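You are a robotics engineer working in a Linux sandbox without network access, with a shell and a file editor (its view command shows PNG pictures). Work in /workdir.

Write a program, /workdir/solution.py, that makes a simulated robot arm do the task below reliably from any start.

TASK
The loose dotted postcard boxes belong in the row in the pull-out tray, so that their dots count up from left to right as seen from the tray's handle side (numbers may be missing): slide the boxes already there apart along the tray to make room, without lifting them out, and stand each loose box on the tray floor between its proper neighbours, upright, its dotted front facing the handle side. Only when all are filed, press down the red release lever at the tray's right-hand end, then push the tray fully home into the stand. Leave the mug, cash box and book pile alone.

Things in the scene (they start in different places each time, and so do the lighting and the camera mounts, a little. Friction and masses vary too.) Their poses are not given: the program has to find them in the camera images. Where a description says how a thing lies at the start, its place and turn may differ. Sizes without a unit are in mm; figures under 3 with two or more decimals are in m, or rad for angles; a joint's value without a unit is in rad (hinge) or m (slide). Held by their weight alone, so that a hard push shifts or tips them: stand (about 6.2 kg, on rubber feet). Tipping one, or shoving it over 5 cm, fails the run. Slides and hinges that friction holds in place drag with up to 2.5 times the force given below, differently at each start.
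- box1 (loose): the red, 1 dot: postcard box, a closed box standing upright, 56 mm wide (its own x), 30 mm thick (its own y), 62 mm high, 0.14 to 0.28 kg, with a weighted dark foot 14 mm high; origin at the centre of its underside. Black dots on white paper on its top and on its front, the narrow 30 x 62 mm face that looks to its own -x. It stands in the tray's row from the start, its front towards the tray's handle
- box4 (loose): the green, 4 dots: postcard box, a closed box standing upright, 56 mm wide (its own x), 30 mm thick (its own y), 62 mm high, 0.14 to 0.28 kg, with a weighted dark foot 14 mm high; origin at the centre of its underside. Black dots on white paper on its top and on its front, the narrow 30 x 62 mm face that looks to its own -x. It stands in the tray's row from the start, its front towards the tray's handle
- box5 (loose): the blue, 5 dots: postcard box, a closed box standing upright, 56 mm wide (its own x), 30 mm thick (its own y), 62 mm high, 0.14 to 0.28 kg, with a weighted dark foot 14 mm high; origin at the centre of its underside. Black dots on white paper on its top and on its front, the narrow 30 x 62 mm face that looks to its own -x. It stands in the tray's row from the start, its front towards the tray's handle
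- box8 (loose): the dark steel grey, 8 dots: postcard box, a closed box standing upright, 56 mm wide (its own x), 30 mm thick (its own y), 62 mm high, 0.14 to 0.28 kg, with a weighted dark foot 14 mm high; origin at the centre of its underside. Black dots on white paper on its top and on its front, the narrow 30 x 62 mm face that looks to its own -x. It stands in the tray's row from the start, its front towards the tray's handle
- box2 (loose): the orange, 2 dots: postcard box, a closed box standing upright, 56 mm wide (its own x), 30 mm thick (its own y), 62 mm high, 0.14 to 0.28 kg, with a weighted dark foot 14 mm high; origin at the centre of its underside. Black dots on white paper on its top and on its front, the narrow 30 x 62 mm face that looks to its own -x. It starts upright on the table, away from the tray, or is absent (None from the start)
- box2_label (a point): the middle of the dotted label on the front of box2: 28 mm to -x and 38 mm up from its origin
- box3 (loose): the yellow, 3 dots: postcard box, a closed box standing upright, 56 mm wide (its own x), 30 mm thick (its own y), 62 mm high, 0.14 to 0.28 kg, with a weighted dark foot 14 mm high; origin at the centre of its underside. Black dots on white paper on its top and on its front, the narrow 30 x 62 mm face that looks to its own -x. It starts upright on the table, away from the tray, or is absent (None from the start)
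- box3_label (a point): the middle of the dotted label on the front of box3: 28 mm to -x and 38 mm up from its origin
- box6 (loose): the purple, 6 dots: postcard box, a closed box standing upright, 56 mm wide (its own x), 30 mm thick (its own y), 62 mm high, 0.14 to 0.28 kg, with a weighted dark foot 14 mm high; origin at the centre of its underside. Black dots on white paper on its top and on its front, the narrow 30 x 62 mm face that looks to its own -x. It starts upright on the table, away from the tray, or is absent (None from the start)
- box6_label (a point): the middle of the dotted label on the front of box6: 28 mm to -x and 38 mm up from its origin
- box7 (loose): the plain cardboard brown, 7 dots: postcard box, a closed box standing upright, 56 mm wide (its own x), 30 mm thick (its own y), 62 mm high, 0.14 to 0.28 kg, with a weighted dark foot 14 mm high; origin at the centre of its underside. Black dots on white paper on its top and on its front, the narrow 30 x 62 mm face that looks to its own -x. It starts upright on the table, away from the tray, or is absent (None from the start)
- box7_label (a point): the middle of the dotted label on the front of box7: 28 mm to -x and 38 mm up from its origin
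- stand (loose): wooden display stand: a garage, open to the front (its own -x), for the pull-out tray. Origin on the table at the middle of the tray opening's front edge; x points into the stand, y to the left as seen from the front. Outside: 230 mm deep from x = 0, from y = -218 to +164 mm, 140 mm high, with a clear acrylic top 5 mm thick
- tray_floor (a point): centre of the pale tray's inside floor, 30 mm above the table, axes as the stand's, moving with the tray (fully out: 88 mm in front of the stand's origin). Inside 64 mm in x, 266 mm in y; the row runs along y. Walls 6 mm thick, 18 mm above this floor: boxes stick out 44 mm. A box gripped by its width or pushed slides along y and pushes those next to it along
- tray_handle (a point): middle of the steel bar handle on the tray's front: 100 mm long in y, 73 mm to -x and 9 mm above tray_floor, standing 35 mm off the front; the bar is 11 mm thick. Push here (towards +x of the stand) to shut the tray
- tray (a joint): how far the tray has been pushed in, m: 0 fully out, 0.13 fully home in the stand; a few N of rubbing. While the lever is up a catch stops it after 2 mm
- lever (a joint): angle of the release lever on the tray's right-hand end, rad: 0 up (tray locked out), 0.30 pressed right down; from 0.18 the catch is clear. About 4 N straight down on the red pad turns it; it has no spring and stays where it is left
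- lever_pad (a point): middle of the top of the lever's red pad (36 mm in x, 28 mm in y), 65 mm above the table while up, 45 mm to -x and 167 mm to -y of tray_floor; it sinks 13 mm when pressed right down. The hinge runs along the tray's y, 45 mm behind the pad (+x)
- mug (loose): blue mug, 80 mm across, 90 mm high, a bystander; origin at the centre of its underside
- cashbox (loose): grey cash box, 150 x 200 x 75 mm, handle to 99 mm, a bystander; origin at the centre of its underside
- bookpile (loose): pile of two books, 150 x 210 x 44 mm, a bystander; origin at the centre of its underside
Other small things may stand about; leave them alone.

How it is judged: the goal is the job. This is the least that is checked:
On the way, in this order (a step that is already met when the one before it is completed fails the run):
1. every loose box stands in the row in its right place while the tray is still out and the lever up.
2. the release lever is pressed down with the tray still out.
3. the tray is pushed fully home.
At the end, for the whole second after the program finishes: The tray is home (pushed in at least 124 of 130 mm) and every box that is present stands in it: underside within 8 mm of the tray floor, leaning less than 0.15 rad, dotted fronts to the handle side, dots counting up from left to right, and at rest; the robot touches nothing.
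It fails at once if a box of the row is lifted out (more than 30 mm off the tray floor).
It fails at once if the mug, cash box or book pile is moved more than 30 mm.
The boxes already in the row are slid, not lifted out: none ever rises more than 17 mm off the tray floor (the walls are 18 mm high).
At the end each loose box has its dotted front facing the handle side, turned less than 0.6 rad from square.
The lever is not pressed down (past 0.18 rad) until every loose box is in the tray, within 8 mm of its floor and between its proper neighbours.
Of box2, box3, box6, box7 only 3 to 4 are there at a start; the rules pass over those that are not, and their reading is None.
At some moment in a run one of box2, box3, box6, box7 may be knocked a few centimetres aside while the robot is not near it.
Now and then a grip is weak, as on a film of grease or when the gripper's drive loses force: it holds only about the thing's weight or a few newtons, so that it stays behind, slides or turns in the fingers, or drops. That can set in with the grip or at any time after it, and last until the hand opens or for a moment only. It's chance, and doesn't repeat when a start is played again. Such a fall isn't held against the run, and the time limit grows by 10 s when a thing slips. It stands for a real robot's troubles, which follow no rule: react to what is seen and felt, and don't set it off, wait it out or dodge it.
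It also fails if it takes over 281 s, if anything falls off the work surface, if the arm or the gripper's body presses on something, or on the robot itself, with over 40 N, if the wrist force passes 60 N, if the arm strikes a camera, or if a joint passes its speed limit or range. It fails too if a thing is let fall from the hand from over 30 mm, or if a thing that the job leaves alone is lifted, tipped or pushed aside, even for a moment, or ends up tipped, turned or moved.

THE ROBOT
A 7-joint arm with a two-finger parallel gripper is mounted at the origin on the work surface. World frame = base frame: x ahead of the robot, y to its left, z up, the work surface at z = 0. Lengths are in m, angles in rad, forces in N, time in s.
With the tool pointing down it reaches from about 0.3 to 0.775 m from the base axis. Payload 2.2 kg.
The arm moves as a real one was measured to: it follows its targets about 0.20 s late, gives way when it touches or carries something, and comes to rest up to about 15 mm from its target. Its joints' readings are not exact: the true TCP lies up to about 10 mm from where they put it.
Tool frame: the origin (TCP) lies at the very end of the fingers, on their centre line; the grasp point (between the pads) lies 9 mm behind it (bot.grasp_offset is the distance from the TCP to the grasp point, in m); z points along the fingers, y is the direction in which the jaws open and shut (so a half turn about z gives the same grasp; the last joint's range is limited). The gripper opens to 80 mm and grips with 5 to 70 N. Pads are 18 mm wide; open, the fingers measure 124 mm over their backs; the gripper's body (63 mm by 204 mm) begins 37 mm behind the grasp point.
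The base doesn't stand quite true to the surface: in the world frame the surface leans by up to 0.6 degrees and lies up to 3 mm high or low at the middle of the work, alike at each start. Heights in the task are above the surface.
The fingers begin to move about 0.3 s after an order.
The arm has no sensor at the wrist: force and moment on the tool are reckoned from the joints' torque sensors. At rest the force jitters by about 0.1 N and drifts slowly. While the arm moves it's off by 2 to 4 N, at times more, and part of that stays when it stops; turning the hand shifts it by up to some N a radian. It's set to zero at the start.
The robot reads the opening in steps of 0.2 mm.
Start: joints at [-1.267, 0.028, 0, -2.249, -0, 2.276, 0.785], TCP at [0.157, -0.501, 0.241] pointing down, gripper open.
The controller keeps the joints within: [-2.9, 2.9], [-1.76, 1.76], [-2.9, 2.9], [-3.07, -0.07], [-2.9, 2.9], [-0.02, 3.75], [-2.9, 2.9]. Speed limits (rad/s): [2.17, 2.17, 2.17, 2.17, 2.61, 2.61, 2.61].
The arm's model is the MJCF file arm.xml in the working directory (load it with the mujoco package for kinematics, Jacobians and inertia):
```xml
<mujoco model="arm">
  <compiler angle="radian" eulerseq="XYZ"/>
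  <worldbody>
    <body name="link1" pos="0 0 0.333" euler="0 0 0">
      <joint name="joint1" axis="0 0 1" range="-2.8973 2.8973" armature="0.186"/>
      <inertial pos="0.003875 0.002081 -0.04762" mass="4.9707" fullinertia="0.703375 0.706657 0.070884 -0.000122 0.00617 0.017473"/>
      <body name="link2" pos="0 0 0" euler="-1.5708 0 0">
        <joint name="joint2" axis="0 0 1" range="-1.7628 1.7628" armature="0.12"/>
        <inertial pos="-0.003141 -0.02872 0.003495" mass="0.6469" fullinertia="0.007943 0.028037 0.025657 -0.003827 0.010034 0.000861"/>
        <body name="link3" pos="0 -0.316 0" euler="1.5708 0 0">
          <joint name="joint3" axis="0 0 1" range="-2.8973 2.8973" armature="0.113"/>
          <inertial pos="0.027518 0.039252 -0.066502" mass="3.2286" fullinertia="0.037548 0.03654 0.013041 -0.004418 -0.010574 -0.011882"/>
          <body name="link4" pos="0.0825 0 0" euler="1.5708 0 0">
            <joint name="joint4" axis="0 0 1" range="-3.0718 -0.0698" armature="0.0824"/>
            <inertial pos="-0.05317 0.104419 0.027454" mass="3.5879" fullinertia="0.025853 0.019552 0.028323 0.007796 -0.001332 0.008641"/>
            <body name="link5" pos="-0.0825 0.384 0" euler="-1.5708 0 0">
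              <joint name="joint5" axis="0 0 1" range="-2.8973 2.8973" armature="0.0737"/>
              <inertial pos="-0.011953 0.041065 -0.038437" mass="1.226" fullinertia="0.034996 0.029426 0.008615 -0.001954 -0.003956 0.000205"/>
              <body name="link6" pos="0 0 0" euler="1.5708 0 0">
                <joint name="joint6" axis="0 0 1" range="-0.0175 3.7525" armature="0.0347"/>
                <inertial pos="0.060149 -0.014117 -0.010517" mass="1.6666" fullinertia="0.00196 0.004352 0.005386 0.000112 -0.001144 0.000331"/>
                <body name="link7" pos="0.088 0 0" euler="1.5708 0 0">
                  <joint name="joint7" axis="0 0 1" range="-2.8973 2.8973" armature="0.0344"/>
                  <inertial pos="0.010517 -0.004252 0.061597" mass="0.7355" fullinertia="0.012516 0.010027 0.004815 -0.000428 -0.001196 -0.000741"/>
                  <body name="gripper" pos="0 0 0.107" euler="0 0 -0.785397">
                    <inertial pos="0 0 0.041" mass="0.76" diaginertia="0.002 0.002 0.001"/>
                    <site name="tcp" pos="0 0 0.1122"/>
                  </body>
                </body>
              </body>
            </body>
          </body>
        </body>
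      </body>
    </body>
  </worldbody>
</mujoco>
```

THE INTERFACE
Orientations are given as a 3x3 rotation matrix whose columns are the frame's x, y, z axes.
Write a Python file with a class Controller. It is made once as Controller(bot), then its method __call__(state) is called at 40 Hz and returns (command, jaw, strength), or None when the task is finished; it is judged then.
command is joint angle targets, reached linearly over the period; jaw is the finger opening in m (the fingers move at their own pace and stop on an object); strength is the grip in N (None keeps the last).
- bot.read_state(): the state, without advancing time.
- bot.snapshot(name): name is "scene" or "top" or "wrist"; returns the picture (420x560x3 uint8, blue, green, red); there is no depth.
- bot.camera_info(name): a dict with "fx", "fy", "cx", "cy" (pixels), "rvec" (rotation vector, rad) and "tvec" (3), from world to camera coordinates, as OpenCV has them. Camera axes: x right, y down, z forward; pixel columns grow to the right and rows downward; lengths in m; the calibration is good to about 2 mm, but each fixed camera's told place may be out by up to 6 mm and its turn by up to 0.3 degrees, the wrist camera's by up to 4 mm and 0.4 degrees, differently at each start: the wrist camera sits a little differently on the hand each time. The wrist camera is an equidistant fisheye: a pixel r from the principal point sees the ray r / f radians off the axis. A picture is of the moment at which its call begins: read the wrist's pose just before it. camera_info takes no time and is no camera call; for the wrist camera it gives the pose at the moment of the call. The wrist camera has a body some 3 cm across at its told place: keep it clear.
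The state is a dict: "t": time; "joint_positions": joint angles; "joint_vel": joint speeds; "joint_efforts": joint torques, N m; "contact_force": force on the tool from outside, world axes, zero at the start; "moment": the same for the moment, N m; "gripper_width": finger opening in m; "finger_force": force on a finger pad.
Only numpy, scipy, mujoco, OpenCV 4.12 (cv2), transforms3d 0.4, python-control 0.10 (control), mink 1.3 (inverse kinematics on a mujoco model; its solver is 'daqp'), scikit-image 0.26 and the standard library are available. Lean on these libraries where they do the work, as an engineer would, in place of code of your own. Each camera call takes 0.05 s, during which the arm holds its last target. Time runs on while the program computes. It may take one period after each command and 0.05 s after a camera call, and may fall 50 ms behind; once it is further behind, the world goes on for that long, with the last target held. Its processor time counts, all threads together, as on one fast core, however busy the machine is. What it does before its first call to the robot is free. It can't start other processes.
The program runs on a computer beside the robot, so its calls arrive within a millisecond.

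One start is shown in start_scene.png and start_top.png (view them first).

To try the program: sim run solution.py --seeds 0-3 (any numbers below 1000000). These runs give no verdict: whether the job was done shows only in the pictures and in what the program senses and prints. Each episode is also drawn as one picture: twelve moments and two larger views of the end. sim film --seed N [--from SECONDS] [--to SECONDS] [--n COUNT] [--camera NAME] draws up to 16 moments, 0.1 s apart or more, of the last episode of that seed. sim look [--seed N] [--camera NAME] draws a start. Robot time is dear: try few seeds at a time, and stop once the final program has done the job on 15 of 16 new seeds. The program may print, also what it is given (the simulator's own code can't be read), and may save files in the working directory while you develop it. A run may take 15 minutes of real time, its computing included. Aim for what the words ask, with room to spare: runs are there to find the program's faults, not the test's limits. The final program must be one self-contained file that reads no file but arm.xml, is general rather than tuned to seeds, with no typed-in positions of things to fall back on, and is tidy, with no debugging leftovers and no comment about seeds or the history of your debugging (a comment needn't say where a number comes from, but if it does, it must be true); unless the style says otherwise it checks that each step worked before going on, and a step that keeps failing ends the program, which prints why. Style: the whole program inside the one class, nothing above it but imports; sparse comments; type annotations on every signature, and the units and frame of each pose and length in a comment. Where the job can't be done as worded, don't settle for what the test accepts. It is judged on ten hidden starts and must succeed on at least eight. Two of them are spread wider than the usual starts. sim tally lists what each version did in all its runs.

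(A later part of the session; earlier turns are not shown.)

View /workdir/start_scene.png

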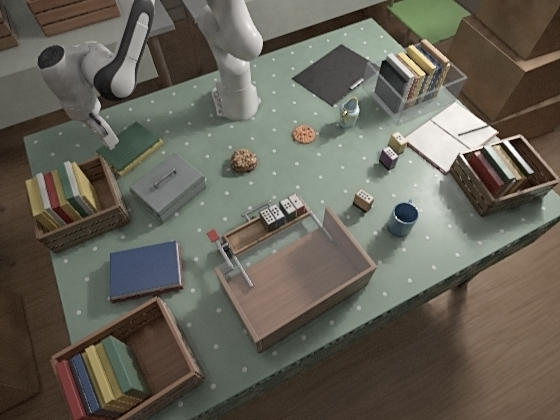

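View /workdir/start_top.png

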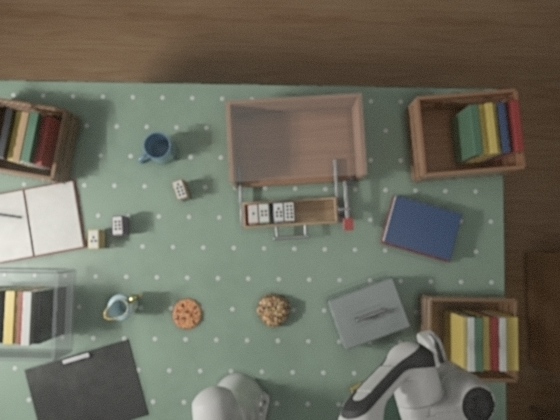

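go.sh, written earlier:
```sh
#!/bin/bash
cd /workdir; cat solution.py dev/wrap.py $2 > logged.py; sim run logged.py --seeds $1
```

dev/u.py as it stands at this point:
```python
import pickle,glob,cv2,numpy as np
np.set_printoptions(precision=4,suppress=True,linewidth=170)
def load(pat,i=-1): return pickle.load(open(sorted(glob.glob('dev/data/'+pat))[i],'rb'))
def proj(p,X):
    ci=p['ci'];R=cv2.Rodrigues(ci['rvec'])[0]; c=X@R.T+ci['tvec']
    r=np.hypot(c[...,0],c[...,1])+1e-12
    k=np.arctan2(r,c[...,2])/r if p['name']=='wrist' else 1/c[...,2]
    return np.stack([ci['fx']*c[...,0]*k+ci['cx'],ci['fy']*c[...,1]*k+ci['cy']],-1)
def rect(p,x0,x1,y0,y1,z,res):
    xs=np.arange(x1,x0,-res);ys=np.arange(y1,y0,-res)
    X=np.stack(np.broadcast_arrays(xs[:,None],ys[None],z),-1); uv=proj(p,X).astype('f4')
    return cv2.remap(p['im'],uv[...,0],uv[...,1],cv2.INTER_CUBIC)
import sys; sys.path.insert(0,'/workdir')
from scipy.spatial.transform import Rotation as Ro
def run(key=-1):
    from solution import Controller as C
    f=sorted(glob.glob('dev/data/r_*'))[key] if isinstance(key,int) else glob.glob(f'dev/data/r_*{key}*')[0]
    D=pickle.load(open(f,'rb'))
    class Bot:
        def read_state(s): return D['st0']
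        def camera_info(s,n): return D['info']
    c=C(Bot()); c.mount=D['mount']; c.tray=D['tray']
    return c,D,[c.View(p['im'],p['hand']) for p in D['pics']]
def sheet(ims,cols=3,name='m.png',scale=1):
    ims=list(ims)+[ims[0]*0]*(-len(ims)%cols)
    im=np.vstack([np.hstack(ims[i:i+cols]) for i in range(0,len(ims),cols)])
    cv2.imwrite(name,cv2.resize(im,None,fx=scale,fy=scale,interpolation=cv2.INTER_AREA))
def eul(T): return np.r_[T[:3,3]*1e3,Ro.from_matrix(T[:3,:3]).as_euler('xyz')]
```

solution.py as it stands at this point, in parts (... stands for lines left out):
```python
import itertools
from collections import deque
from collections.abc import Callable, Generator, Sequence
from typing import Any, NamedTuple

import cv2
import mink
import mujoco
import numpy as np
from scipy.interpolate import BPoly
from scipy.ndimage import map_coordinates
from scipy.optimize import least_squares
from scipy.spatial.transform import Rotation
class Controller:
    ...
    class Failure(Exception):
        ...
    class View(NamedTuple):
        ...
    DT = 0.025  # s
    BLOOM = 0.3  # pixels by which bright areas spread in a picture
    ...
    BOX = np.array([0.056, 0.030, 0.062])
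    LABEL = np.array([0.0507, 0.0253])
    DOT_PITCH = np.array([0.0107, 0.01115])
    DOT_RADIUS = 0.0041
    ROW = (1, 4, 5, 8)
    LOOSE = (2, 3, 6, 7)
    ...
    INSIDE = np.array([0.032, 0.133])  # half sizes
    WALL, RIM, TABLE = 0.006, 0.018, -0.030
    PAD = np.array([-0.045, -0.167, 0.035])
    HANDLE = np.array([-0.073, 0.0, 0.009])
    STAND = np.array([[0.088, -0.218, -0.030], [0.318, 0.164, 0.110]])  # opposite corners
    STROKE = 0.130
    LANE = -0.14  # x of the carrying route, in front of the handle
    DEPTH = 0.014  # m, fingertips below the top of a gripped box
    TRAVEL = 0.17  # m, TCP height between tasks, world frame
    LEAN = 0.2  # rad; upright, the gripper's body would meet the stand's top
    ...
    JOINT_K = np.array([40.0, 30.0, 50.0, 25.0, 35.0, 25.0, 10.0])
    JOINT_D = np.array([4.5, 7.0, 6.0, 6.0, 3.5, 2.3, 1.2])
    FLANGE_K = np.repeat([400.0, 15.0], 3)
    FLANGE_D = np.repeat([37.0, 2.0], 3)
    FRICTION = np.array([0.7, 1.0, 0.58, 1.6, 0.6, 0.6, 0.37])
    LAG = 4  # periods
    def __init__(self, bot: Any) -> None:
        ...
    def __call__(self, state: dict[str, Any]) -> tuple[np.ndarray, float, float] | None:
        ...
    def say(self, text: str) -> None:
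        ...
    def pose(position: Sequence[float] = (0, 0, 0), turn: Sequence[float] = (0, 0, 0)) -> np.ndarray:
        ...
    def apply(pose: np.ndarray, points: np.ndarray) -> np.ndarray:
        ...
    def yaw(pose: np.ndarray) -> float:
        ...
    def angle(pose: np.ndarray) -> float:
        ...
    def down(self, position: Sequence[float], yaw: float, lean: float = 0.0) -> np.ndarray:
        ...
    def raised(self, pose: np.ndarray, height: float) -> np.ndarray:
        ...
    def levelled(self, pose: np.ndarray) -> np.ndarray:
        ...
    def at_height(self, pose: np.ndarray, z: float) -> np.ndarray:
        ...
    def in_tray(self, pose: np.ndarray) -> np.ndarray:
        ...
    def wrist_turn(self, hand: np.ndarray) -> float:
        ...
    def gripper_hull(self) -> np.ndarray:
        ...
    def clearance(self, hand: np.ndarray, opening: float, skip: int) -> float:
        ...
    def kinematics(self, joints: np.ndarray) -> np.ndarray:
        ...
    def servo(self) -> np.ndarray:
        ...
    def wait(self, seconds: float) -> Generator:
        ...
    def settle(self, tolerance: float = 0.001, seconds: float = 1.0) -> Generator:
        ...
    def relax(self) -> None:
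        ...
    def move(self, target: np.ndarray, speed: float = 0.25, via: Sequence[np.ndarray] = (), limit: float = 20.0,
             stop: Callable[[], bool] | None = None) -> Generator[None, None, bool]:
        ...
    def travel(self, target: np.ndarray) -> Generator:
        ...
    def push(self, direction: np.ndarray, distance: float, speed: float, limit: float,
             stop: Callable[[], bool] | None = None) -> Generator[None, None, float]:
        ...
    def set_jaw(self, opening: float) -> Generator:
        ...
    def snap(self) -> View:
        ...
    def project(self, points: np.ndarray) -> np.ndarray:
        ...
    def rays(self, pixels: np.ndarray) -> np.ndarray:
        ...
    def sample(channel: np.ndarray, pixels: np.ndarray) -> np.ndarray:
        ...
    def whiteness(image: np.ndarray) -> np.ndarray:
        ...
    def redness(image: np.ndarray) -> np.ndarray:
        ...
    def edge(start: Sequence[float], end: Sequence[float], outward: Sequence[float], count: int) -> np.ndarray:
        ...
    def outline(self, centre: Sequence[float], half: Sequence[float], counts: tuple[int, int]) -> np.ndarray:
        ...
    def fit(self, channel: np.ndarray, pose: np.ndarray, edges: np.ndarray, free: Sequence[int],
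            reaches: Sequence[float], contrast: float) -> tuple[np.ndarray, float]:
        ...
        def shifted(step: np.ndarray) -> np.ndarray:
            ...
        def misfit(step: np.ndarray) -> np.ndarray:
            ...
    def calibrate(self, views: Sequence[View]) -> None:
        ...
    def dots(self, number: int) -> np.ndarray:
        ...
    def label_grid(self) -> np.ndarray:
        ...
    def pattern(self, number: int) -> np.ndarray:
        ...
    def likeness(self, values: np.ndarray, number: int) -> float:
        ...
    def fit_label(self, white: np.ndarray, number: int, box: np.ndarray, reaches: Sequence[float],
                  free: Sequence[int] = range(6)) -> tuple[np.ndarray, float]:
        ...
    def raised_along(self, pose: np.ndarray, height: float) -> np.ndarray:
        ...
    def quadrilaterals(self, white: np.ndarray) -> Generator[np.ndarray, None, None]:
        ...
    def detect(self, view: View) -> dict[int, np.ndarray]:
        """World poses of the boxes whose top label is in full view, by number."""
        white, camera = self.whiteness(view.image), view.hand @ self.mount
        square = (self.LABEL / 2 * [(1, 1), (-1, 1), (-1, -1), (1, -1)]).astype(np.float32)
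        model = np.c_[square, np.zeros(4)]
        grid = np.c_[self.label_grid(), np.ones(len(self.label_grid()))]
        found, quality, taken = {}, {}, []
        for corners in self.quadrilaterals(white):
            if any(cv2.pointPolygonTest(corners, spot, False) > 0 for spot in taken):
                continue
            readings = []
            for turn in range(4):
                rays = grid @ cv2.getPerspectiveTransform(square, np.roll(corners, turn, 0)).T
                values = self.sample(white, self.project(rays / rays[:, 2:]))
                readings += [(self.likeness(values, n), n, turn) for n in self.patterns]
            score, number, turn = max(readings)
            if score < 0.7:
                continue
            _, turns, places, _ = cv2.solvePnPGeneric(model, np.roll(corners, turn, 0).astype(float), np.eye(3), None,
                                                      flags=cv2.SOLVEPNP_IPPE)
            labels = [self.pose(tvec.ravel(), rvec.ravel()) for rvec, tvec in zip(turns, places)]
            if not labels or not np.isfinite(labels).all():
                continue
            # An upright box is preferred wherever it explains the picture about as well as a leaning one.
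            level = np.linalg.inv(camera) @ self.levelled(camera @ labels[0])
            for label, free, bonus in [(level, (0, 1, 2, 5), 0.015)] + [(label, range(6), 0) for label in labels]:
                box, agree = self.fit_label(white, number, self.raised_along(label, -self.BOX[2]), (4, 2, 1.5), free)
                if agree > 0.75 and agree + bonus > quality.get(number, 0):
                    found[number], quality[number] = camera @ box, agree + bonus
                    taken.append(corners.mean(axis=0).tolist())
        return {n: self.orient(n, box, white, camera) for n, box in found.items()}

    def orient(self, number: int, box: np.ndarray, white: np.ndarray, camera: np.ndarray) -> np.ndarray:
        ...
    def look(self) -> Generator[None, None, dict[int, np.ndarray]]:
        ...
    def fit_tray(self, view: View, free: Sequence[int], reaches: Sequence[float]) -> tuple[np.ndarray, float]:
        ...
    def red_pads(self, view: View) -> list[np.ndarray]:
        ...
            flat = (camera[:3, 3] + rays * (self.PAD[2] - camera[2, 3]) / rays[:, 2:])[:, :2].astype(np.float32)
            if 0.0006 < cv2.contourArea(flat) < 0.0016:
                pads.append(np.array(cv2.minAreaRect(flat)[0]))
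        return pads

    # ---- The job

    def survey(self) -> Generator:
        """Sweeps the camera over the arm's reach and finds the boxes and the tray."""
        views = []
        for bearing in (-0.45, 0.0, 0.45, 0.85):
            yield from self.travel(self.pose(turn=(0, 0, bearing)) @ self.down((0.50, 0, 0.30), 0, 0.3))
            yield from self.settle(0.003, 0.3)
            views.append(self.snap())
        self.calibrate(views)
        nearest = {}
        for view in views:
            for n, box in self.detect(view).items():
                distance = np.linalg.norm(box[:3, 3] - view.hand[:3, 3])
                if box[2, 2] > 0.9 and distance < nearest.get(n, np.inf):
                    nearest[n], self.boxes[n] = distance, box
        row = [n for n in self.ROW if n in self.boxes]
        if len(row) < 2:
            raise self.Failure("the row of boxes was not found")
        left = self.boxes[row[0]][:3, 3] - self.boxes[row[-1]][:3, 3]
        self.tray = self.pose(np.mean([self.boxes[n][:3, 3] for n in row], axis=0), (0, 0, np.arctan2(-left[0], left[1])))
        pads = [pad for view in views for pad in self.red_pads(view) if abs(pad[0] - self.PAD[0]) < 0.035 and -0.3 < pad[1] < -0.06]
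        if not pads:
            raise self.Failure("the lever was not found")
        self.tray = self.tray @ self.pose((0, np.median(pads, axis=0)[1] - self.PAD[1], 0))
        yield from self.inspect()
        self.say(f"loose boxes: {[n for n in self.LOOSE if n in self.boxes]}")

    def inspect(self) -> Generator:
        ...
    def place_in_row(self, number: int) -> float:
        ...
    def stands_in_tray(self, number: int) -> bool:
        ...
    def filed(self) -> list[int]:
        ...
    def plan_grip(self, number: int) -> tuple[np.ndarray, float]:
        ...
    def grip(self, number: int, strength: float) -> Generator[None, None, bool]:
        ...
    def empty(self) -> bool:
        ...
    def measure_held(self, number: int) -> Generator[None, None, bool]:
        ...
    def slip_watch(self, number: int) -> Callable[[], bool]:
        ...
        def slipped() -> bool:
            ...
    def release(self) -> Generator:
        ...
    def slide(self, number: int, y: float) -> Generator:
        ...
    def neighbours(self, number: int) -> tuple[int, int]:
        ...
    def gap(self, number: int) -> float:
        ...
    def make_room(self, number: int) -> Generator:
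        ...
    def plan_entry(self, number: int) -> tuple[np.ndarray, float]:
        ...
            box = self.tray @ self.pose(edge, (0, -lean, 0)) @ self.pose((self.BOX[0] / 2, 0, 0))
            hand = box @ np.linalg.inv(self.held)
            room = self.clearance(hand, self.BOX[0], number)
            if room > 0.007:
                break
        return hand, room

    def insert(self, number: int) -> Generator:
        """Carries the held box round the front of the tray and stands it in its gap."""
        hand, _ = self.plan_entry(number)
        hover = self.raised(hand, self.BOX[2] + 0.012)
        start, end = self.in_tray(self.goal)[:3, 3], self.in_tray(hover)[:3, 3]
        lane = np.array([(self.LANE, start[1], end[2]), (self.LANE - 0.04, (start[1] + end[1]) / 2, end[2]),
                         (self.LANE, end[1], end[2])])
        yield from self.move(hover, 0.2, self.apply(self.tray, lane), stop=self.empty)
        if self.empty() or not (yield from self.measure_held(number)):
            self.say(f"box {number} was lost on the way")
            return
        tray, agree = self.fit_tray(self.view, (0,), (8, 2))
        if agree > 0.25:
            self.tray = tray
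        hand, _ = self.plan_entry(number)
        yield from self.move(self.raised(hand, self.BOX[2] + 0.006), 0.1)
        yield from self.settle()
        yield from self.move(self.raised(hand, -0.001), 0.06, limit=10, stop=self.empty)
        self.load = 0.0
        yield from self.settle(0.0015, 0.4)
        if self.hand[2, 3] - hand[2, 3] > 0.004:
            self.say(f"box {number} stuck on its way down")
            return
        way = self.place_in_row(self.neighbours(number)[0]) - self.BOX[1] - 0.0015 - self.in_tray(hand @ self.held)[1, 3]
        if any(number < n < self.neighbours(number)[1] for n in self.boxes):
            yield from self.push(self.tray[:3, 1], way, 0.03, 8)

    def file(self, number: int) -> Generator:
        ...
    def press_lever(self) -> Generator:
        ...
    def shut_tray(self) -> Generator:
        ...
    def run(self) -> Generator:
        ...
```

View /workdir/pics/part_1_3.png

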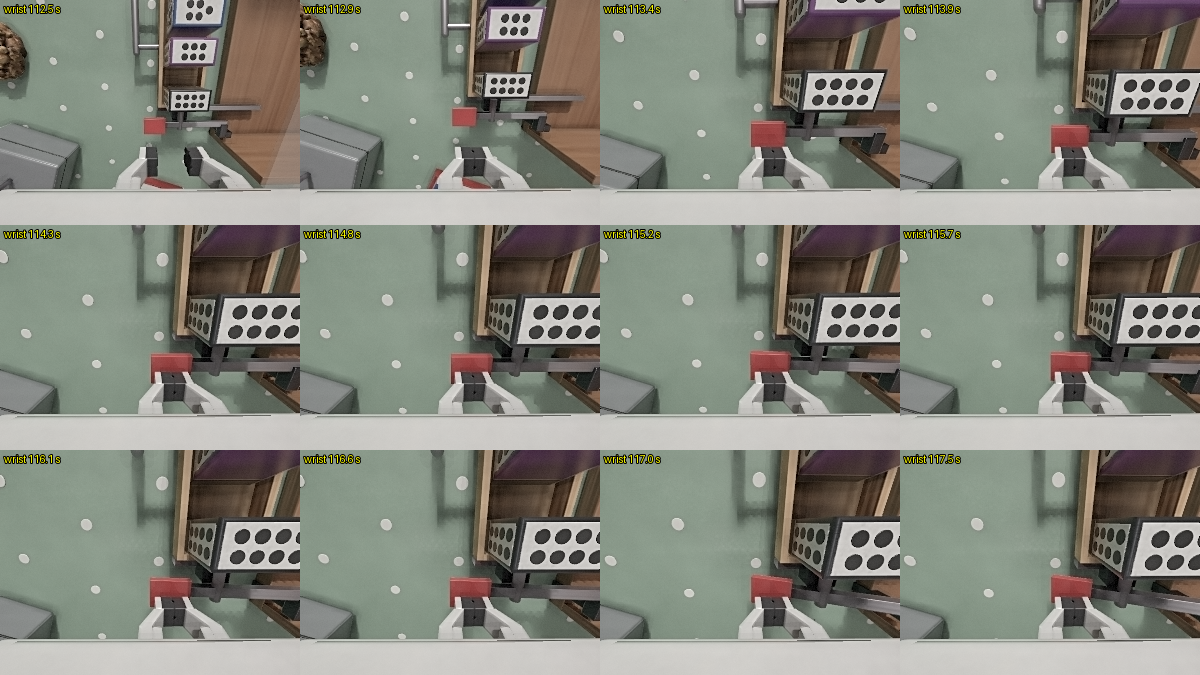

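```bash
cd /workdir; python - <<'E'
s=open('solution.py').read()
s=s.replace("""            for label, free, bonus in [(level, (0, 1, 2, 5), 0.015)] + [(label, range(6), 0) for label in labels]:""",
"""            starts = [(level, (0, 1, 2, 5), 0.25 * np.linalg.norm(level[:3, 3]))]
            for label, free, bonus in starts + [(label, range(6), 0) for label in labels]:""")
a=s.index("    def survey(");b=s.index("        row = [n for n in self.ROW if n in self.boxes]")
s=s[:a]+'''    def sweep(self) -> Generator[None, None, list[View]]:
        views = []
        for bearing in (-0.45, 0.0, 0.45, 0.85):
            yield from self.travel(self.pose(turn=(0, 0, bearing)) @ self.down((0.50, 0, 0.30), 0, 0.3))
            yield from self.settle(0.003, 0.3)
            views.append(self.snap())
        return views

    def survey(self) -> Generator:
        """Sweeps the camera over the arm's reach and finds the boxes and the tray."""
        views = yield from self.sweep()
        self.calibrate(views)
        nearest = {}
        for view in views:
            for n, box in self.detect(view).items():
                distance = np.linalg.norm(box[:3, 3] - view.hand[:3, 3])
                if box[2, 2] > 0.9 and distance < nearest.get(n, np.inf):
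                    nearest[n], self.boxes[n] = distance, box
'''+s[b:]
a=s.index("    def insert(")
s=s[:a]+'''    def carry(self, target: np.ndarray) -> Generator:
        """Carries the held box to a tool pose round the front of the tray, so that it never passes over the row."""
        start, end = self.in_tray(self.goal)[:3, 3], self.in_tray(target)[:3, 3]
        lane = np.array([(self.LANE, start[1], end[2]), (self.LANE - 0.04, (start[1] + end[1]) / 2, end[2]),
                         (self.LANE, end[1], end[2])])
        via = self.apply(self.tray, lane) if abs(start[1] - end[1]) > 0.04 else ()
        yield from self.move(target, 0.2, via, stop=self.empty)

    def lift(self, number: int) -> Generator[None, None, bool]:
        self.load = 2.0
        yield from self.move(self.at_height(self.goal, self.TRAVEL - 0.015), 0.15, limit=30, stop=self.empty)
        return (yield from self.measure_held(number))

    def insert(self, number: int) -> Generator[None, None, bool]:
        """Stands the held box in its gap; False if it is not there in the end."""
        hand, room = self.plan_entry(number)
        if room < 0.003:
            return False
        yield from self.carry(self.raised(hand, self.BOX[2] + 0.012))
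        if not (yield from self.measure_held(number)):
            return False
        tray, agree = self.fit_tray(self.view, (0,), (8, 2))
        if agree > 0.25:
            self.tray = tray
        hand, room = self.plan_entry(number)
        if room < 0.003:
            return False
        yield from self.move(self.raised(hand, self.BOX[2] + 0.006), 0.1)
        yield from self.settle()
        yield from self.move(self.raised(hand, -0.001), 0.06, limit=10, stop=self.empty)
        self.load = 0.0
        if not (yield from self.measure_held(number)):
            return False
        box = self.in_tray(self.boxes[number])
        if box[2, 3] - abs(box[2, 0]) * self.BOX[0] / 2 > 0.0045:
            return False
        left, right = self.neighbours(number)
        if any(number < n < right for n in self.boxes):
            way = self.place_in_row(left) - self.place_in_row(number) - self.BOX[1] - 0.0015
            yield from self.push(self.tray[:3, 1], way, 0.03, 10)
        return True

    def put_down(self, number: int) -> Generator:
        """Stands the held box on a clear part of the table."""
        self.say(f"setting box {number} down to take it afresh")
        options = []
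        for x, y in itertools.product((self.LANE, -0.10, -0.05), (0.12, 0.17, 0.22, 0.27, 0.32)):
            box = self.tray @ self.pose((x, y, self.TABLE))
            hand = box @ np.linalg.inv(self.held)
            plain = box @ self.down((0, 0, self.BOX[2] - self.DEPTH), np.pi / 2)
            room = min(self.clearance(tool, 0.08, number) for tool in (hand, plain))
            apart = min(np.linalg.norm(other[:2, 3] - box[:2, 3]) for n, other in self.boxes.items() if n != number)
            options.append((min(room, 0.02) + 0.3 * min(apart, 0.11) - 0.02 * np.hypot(x + 0.1, y - 0.22), hand))
        hand = max(options, key=operator.itemgetter(0))[1]
        yield from self.move(self.at_height(self.goal, max(self.TRAVEL - 0.015, self.goal[2, 3])), 0.15, limit=35)
        yield from self.carry(self.at_height(hand, self.TRAVEL - 0.015))
        if not self.empty():
            yield from self.move(self.raised(hand, 0.025), 0.1, limit=9, stop=self.empty)
            yield from self.settle(0.002, 0.3)
            yield from self.push(np.array([0, 0, -1.0]), 0.03, 0.025, 8, self.empty)
        self.boxes[number] = self.hand @ self.held

    def find(self, number: int) -> Generator:
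        """Looks for a box round where it was last known to be, then everywhere."""
        x, y = self.boxes[number][:2, 3]
        for ahead, aside, lean in ((-0.03, 0, 0.2), (-0.03, 0.14, 0.2), (-0.03, -0.14, 0.2), (0.09, 0, 0), (-0.11, 0, 0.55)):
            spot = (np.clip(np.hypot(x, y) + ahead, 0.40, 0.70), aside, 0.20)
            yield from self.travel(self.pose(turn=(0, 0, np.arctan2(y, x))) @ self.down(spot, 0, lean))
            if number in (yield from self.look()):
                return
        for view in (yield from self.sweep()):
            if number in (seen := self.detect(view)):
                self.boxes[number] = seen[number]
                return
        raise self.Failure(f"box {number} is nowhere to be seen")

    def file(self, number: int) -> Generator:
        """One attempt at taking a box to its place."""
        self.say(f"filing box {number}")
        placed = False
        if (yield from self.grip(number, 50)) and (yield from self.lift(number)):
            placed = yield from self.insert(number)
            if not placed and not self.empty() and (yield from self.lift(number)):
                placed = yield from self.insert(number)
        if not placed:
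            self.say(f"box {number} did not reach its place")
            if not self.empty() and self.load:
                yield from self.put_down(number)
        yield from self.release()
        if number not in (yield from self.look()):
            yield from self.find(number)
        if self.in_tray(self.boxes[number])[2, 3] > self.TABLE / 2:
            yield from self.inspect()

    def press_lever(self) -> Generator:
        self.say("pressing the lever")
        self.jaw = 0.0
        above = self.tray @ self.down(self.PAD + (-0.005, -0.002, 0.012), np.pi / 2)
        yield from self.travel(self.at_height(above, self.TRAVEL - 0.02))
        for force in (22, 30):
            yield from self.move(above, 0.12, limit=40)
            yield from self.settle()
            yield from self.push(np.array([0, 0, -1.0]), 0.030, 0.02, force)
            self.say(f"lever {self.in_tray(self.hand)[:3, 3]}")
            if self.PAD[2] - self.in_tray(self.hand)[2, 3] > 0.010:
                return
        raise self.Failure("the lever would not go down")

    def shut_tray(self) -> Generator:
        self.say("shutting the tray")
        run_up = 0.015  # m between the fingers' side and the bar
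        tip = self.HANDLE + (-0.0055 - 0.008 - run_up, 0, -0.010)  # m, tray frame
        excess = max(0.0, self.wrist_turn(self.tray @ self.down(tip, np.pi - 1)) * -1 + 1 - 2.6)
        behind = self.tray @ self.down(tip, np.pi - excess, self.LEAN)
        yield from self.travel(self.at_height(behind, self.TRAVEL - 0.02))
        yield from self.move(behind, 0.12, limit=12)
        yield from self.settle()
        gone = yield from self.push(self.tray[:3, 0], run_up + self.STROKE + 0.01, 0.05, 24)
        self.say(f"gone {gone}")
        yield from self.move(self.pose(-0.03 * self.tray[:3, 0]) @ self.goal, 0.1, limit=40)
        yield from self.move(self.at_height(self.goal, self.TRAVEL - 0.05))
        yield from self.look()
        self.say(f"{ {n: self.in_tray(b)[:3, 3].round(4) for n, b in self.boxes.items()} }")

    def run(self) -> Generator:
        yield from self.survey()
        tries = dict.fromkeys(self.LOOSE, 0)
        while waiting := sorted(set(self.boxes) - set(self.filed())):
            number = waiting[0]
            tries[number] += 1
            if tries[number] > 4:
                raise self.Failure(f"box {number} could not be filed")
            yield from self.make_room(number)
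            yield from self.file(number)
        yield from self.press_lever()
        yield from self.shut_tray()
'''
s=s.replace("import itertools\n","import itertools\nimport operator\n")
open('solution.py','w').write(s)
w=open('dev/wrap.py').read()
w=w.replace("            _pk.dump(","            for p in s.pics: p['im']=cv2.imencode('.png',p['im'])[1] if 'det' in p else cv2.imencode('.jpg',p['im'])[1]\n            _pk.dump(")
open('dev/wrap.py','w').write(w)
u=open('dev/u.py').read()
u=u.replace("    class Bot:","    for p in D['pics']:\n        if p['im'].ndim<3: p['im']=cv2.imdecode(p['im'],1)\n    class Bot:")
open('dev/u.py','w').write(u)
E
time ./go.sh 0,7
```

```text
seed 0: ran (171.22 s, 9.97 s of it while the program computed)
  peaks (forces smoothed over 0.04 s; joint_speed as a share of its limit): {'wrist_N': 29.6, 'joint_speed': 0.53}
  printed:
       9.1 s  loose boxes: [2, 3, 6, 7]
       9.1 s  sliding box 4 by -142 mm
      18.6 s  box 4 slipped or stuck after 141 mm
      22.6 s  filing box 2
      40.7 s  filing box 3
      46.8 s  box 3 did not reach its place
      48.6 s  filing box 3
      62.6 s  sliding box 5 by +80 mm
      73.7 s  sliding box 5 by +4 mm
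      82.4 s  sliding box 8 by -5 mm
      91.7 s  sliding box 5 by +35 mm
      96.9 s  box 5 slipped or stuck after 14 mm
     100.0 s  filing box 6
     117.4 s  filing box 7
     133.5 s  sliding box 4 by -23 mm
     142.1 s  filing box 3
     155.5 s  pressing the lever
     159.8 s  lever [-0.04881285 -0.16865458  0.02393221]
     159.8 s  shutting the tray
     167.5 s  gone 0.14447301818975272
     169.1 s  {8: array([ 0.0043, -0.121 ,  0.0011]), 4: array([ 0.0035,  0.0007, -0.0007]), 5: array([ 0.0017, -0.0291,  0.0007]), 1: array([0.1881, 0.1443, 0.0233]), 7: array([ 0.0031, -0.0928, -0.002 ]), 3: array([ 0.0004,  0.0448, -0.0048]), 6: array([ 0.002 , -0.0603, -0.0001]), 2: array([-0.0035,  0.0866, -0.0048])}
     169.1 s  done
    dev/data/r_1799220900.62.pkl mount [ 2.1 -1.1 -0.1]
seed 7: ran (43.5 s, 1.97 s of it while the program computed)
  peaks (forces smoothed over 0.04 s; joint_speed as a share of its limit): {'wrist_N': 15.04, 'joint_speed': 0.57}
  printed:
       8.6 s  loose boxes: [2, 3, 6, 7]
       8.6 s  sliding box 4 by -139 mm
      17.6 s  box 4 slipped or stuck after 137 mm
      20.6 s  filing box 2
      25.7 s  box 2 did not reach its place
      27.3 s  filing box 2
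      30.6 s  box 2 did not reach its place
      32.2 s  filing box 2
      35.5 s  box 2 did not reach its place
      37.1 s  filing box 2
      40.4 s  box 2 did not reach its place
      42.0 s  giving up: box 2 could not be filed
    dev/data/r_1799220727.21.pkl mount [-0.1  1.5 -0.1]
seed 0 drawn, picture: /workdir/pics/film_17_0.png
seed 7 drawn, picture: /workdir/pics/film_17_7.png
2 run

real	3m51.299s
user	0m0.029s
sys	0m0.013s
```

View /workdir/pics/film_17_0.png

```bash
cd /workdir; cat > dev/show.py <<'E'
from u import *
key,t0,t1=sys.argv[1],float(sys.argv[2]),float(sys.argv[3])
c,D,V=run(key)
ims=[]
for p in D['pics']:
    if t0<=p['t']<=t1 and ('det' in p or len(sys.argv)>4):
        c.tray=p['tray'];print(f"t={p['t']:.1f} w={p['w']:.4f} hand",np.round(eul(c.in_tray(p['hand']))[:3],1),'tray',np.round(eul(p['tray'])[[0,1,2,5]],3))
        for n,b in sorted(p.get('det',{}).items()):
            e=eul(c.in_tray(c.raised_along(b,.062)));print('      ',n,np.round(e[:3],1),np.round(e[3:],2), np.round(eul(c.pose(turn=(np.pi,0,0))@np.linalg.inv(p['hand'])@c.raised_along(b,.062)),2) if p['w']<0.066 and np.linalg.norm(c.raised_along(b,.062)[:3,3]-p['hand'][:3,3])<.025 else '')
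        im=p['im'].copy();cv2.putText(im,f"{p['t']:.1f}",(5,25),0,.8,(0,255,255),2);ims.append(im)
if len(ims)>20: ims=[ims[int(i)] for i in np.linspace(0,len(ims)-1,20)]
sheet(ims,4,scale=.75)
E
python dev/show.py 727.21 8 33
```

View /workdir/m.png

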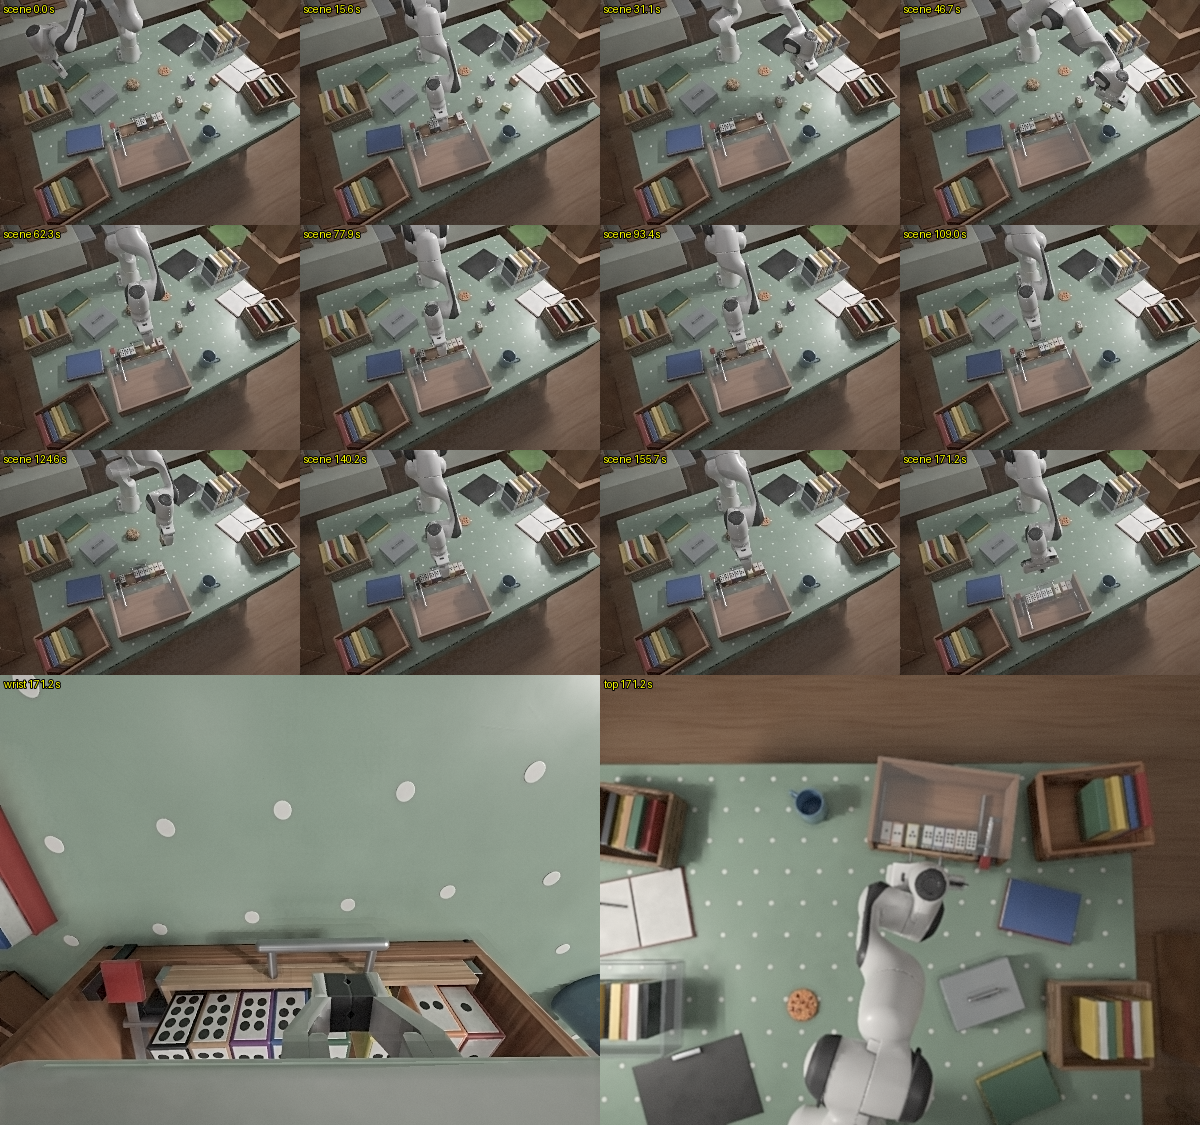

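```text
t=8.4 w=0.0800 hand [ 19.7  20.3 200.4] tray [503.76   -6.598  29.708  -0.076]
       1 [  0.9 109.8  80.6] [-0.    0.    0.01] 
       4 [ 0.2 79.3 62. ] [-0.  0.  0.] 
       5 [ 0.3 26.4 63.5] [-0.  0.  0.] 
       8 [ 0.5 -4.2 64.4] [-0.  0. -0.] 
t=9.7 w=0.0779 hand [ 0.8 82.  94.8] tray [504.506  -9.021  31.627  -0.068]
       1 [ -2.2 115.9  62.9] [ 0.  0. -0.] 
       4 [-2.2 85.2 62.9] [ 0.    0.   -0.01] 
       5 [-2.2 32.5 63.2] [-0.    0.   -0.01] 
t=12.3 w=0.0584 hand [-1.8 85.3 48.2] tray [504.506  -9.021  31.627  -0.068]
       1 [ -3.6 116.7  63.1] [ 0.  0. -0.] 
       4 [-2.8 86.1 63.2] [-0.    0.   -0.01] [ 0.83 -2.94 14.68 -0.    0.27 -1.57]
t=20.4 w=0.0779 hand [ 20.   19.3 199.6] tray [504.506  -9.021  31.627  -0.068]
       1 [  0.8 111.7  79.3] [ 0.  0. -0.] 
       4 [  1.4 -52.1  62.6] [-0.    0.   -0.01] 
       5 [  0.9 -83.3  62.1] [ 0.  0. -0.] 
       8 [   0.5 -113.    63.4] [ 0.    0.   -0.01] 
t=22.8 w=0.0779 hand [-20.7 396.9  81.3] tray [504.332  -9.552  32.646  -0.07 ]
       2 [-26.  393.1  29.7] [ 0.    0.   -0.38] 
t=25.6 w=0.0558 hand [-26.1 393.1  15.4] tray [504.332  -9.552  32.646  -0.07 ]
t=27.2 w=0.0779 hand [-25.9 393.2  56.3] tray [504.332  -9.552  32.646  -0.07 ]
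       2 [-25.2 393.   30.2] [ 0.    0.   -0.39] 
t=27.8 w=0.0779 hand [-25.6 393.5  81.9] tray [504.332  -9.552  32.646  -0.07 ]
       2 [-24.7 392.8  29.7] [-0.    0.   -0.39] 
t=30.5 w=0.0558 hand [-25.  392.9  15.7] tray [504.332  -9.552  32.646  -0.07 ]
t=32.1 w=0.0779 hand [-24.7 392.6  56.2] tray [504.332  -9.552  32.646  -0.07 ]
       2 [-24.3 392.6  30.3] [-0.    0.   -0.39] 
t=32.7 w=0.0779 hand [-24.  392.5  81.9] tray [504.332  -9.552  32.646  -0.07 ]
       2 [-23.8 392.3  29.6] [-0.    0.   -0.39]
```

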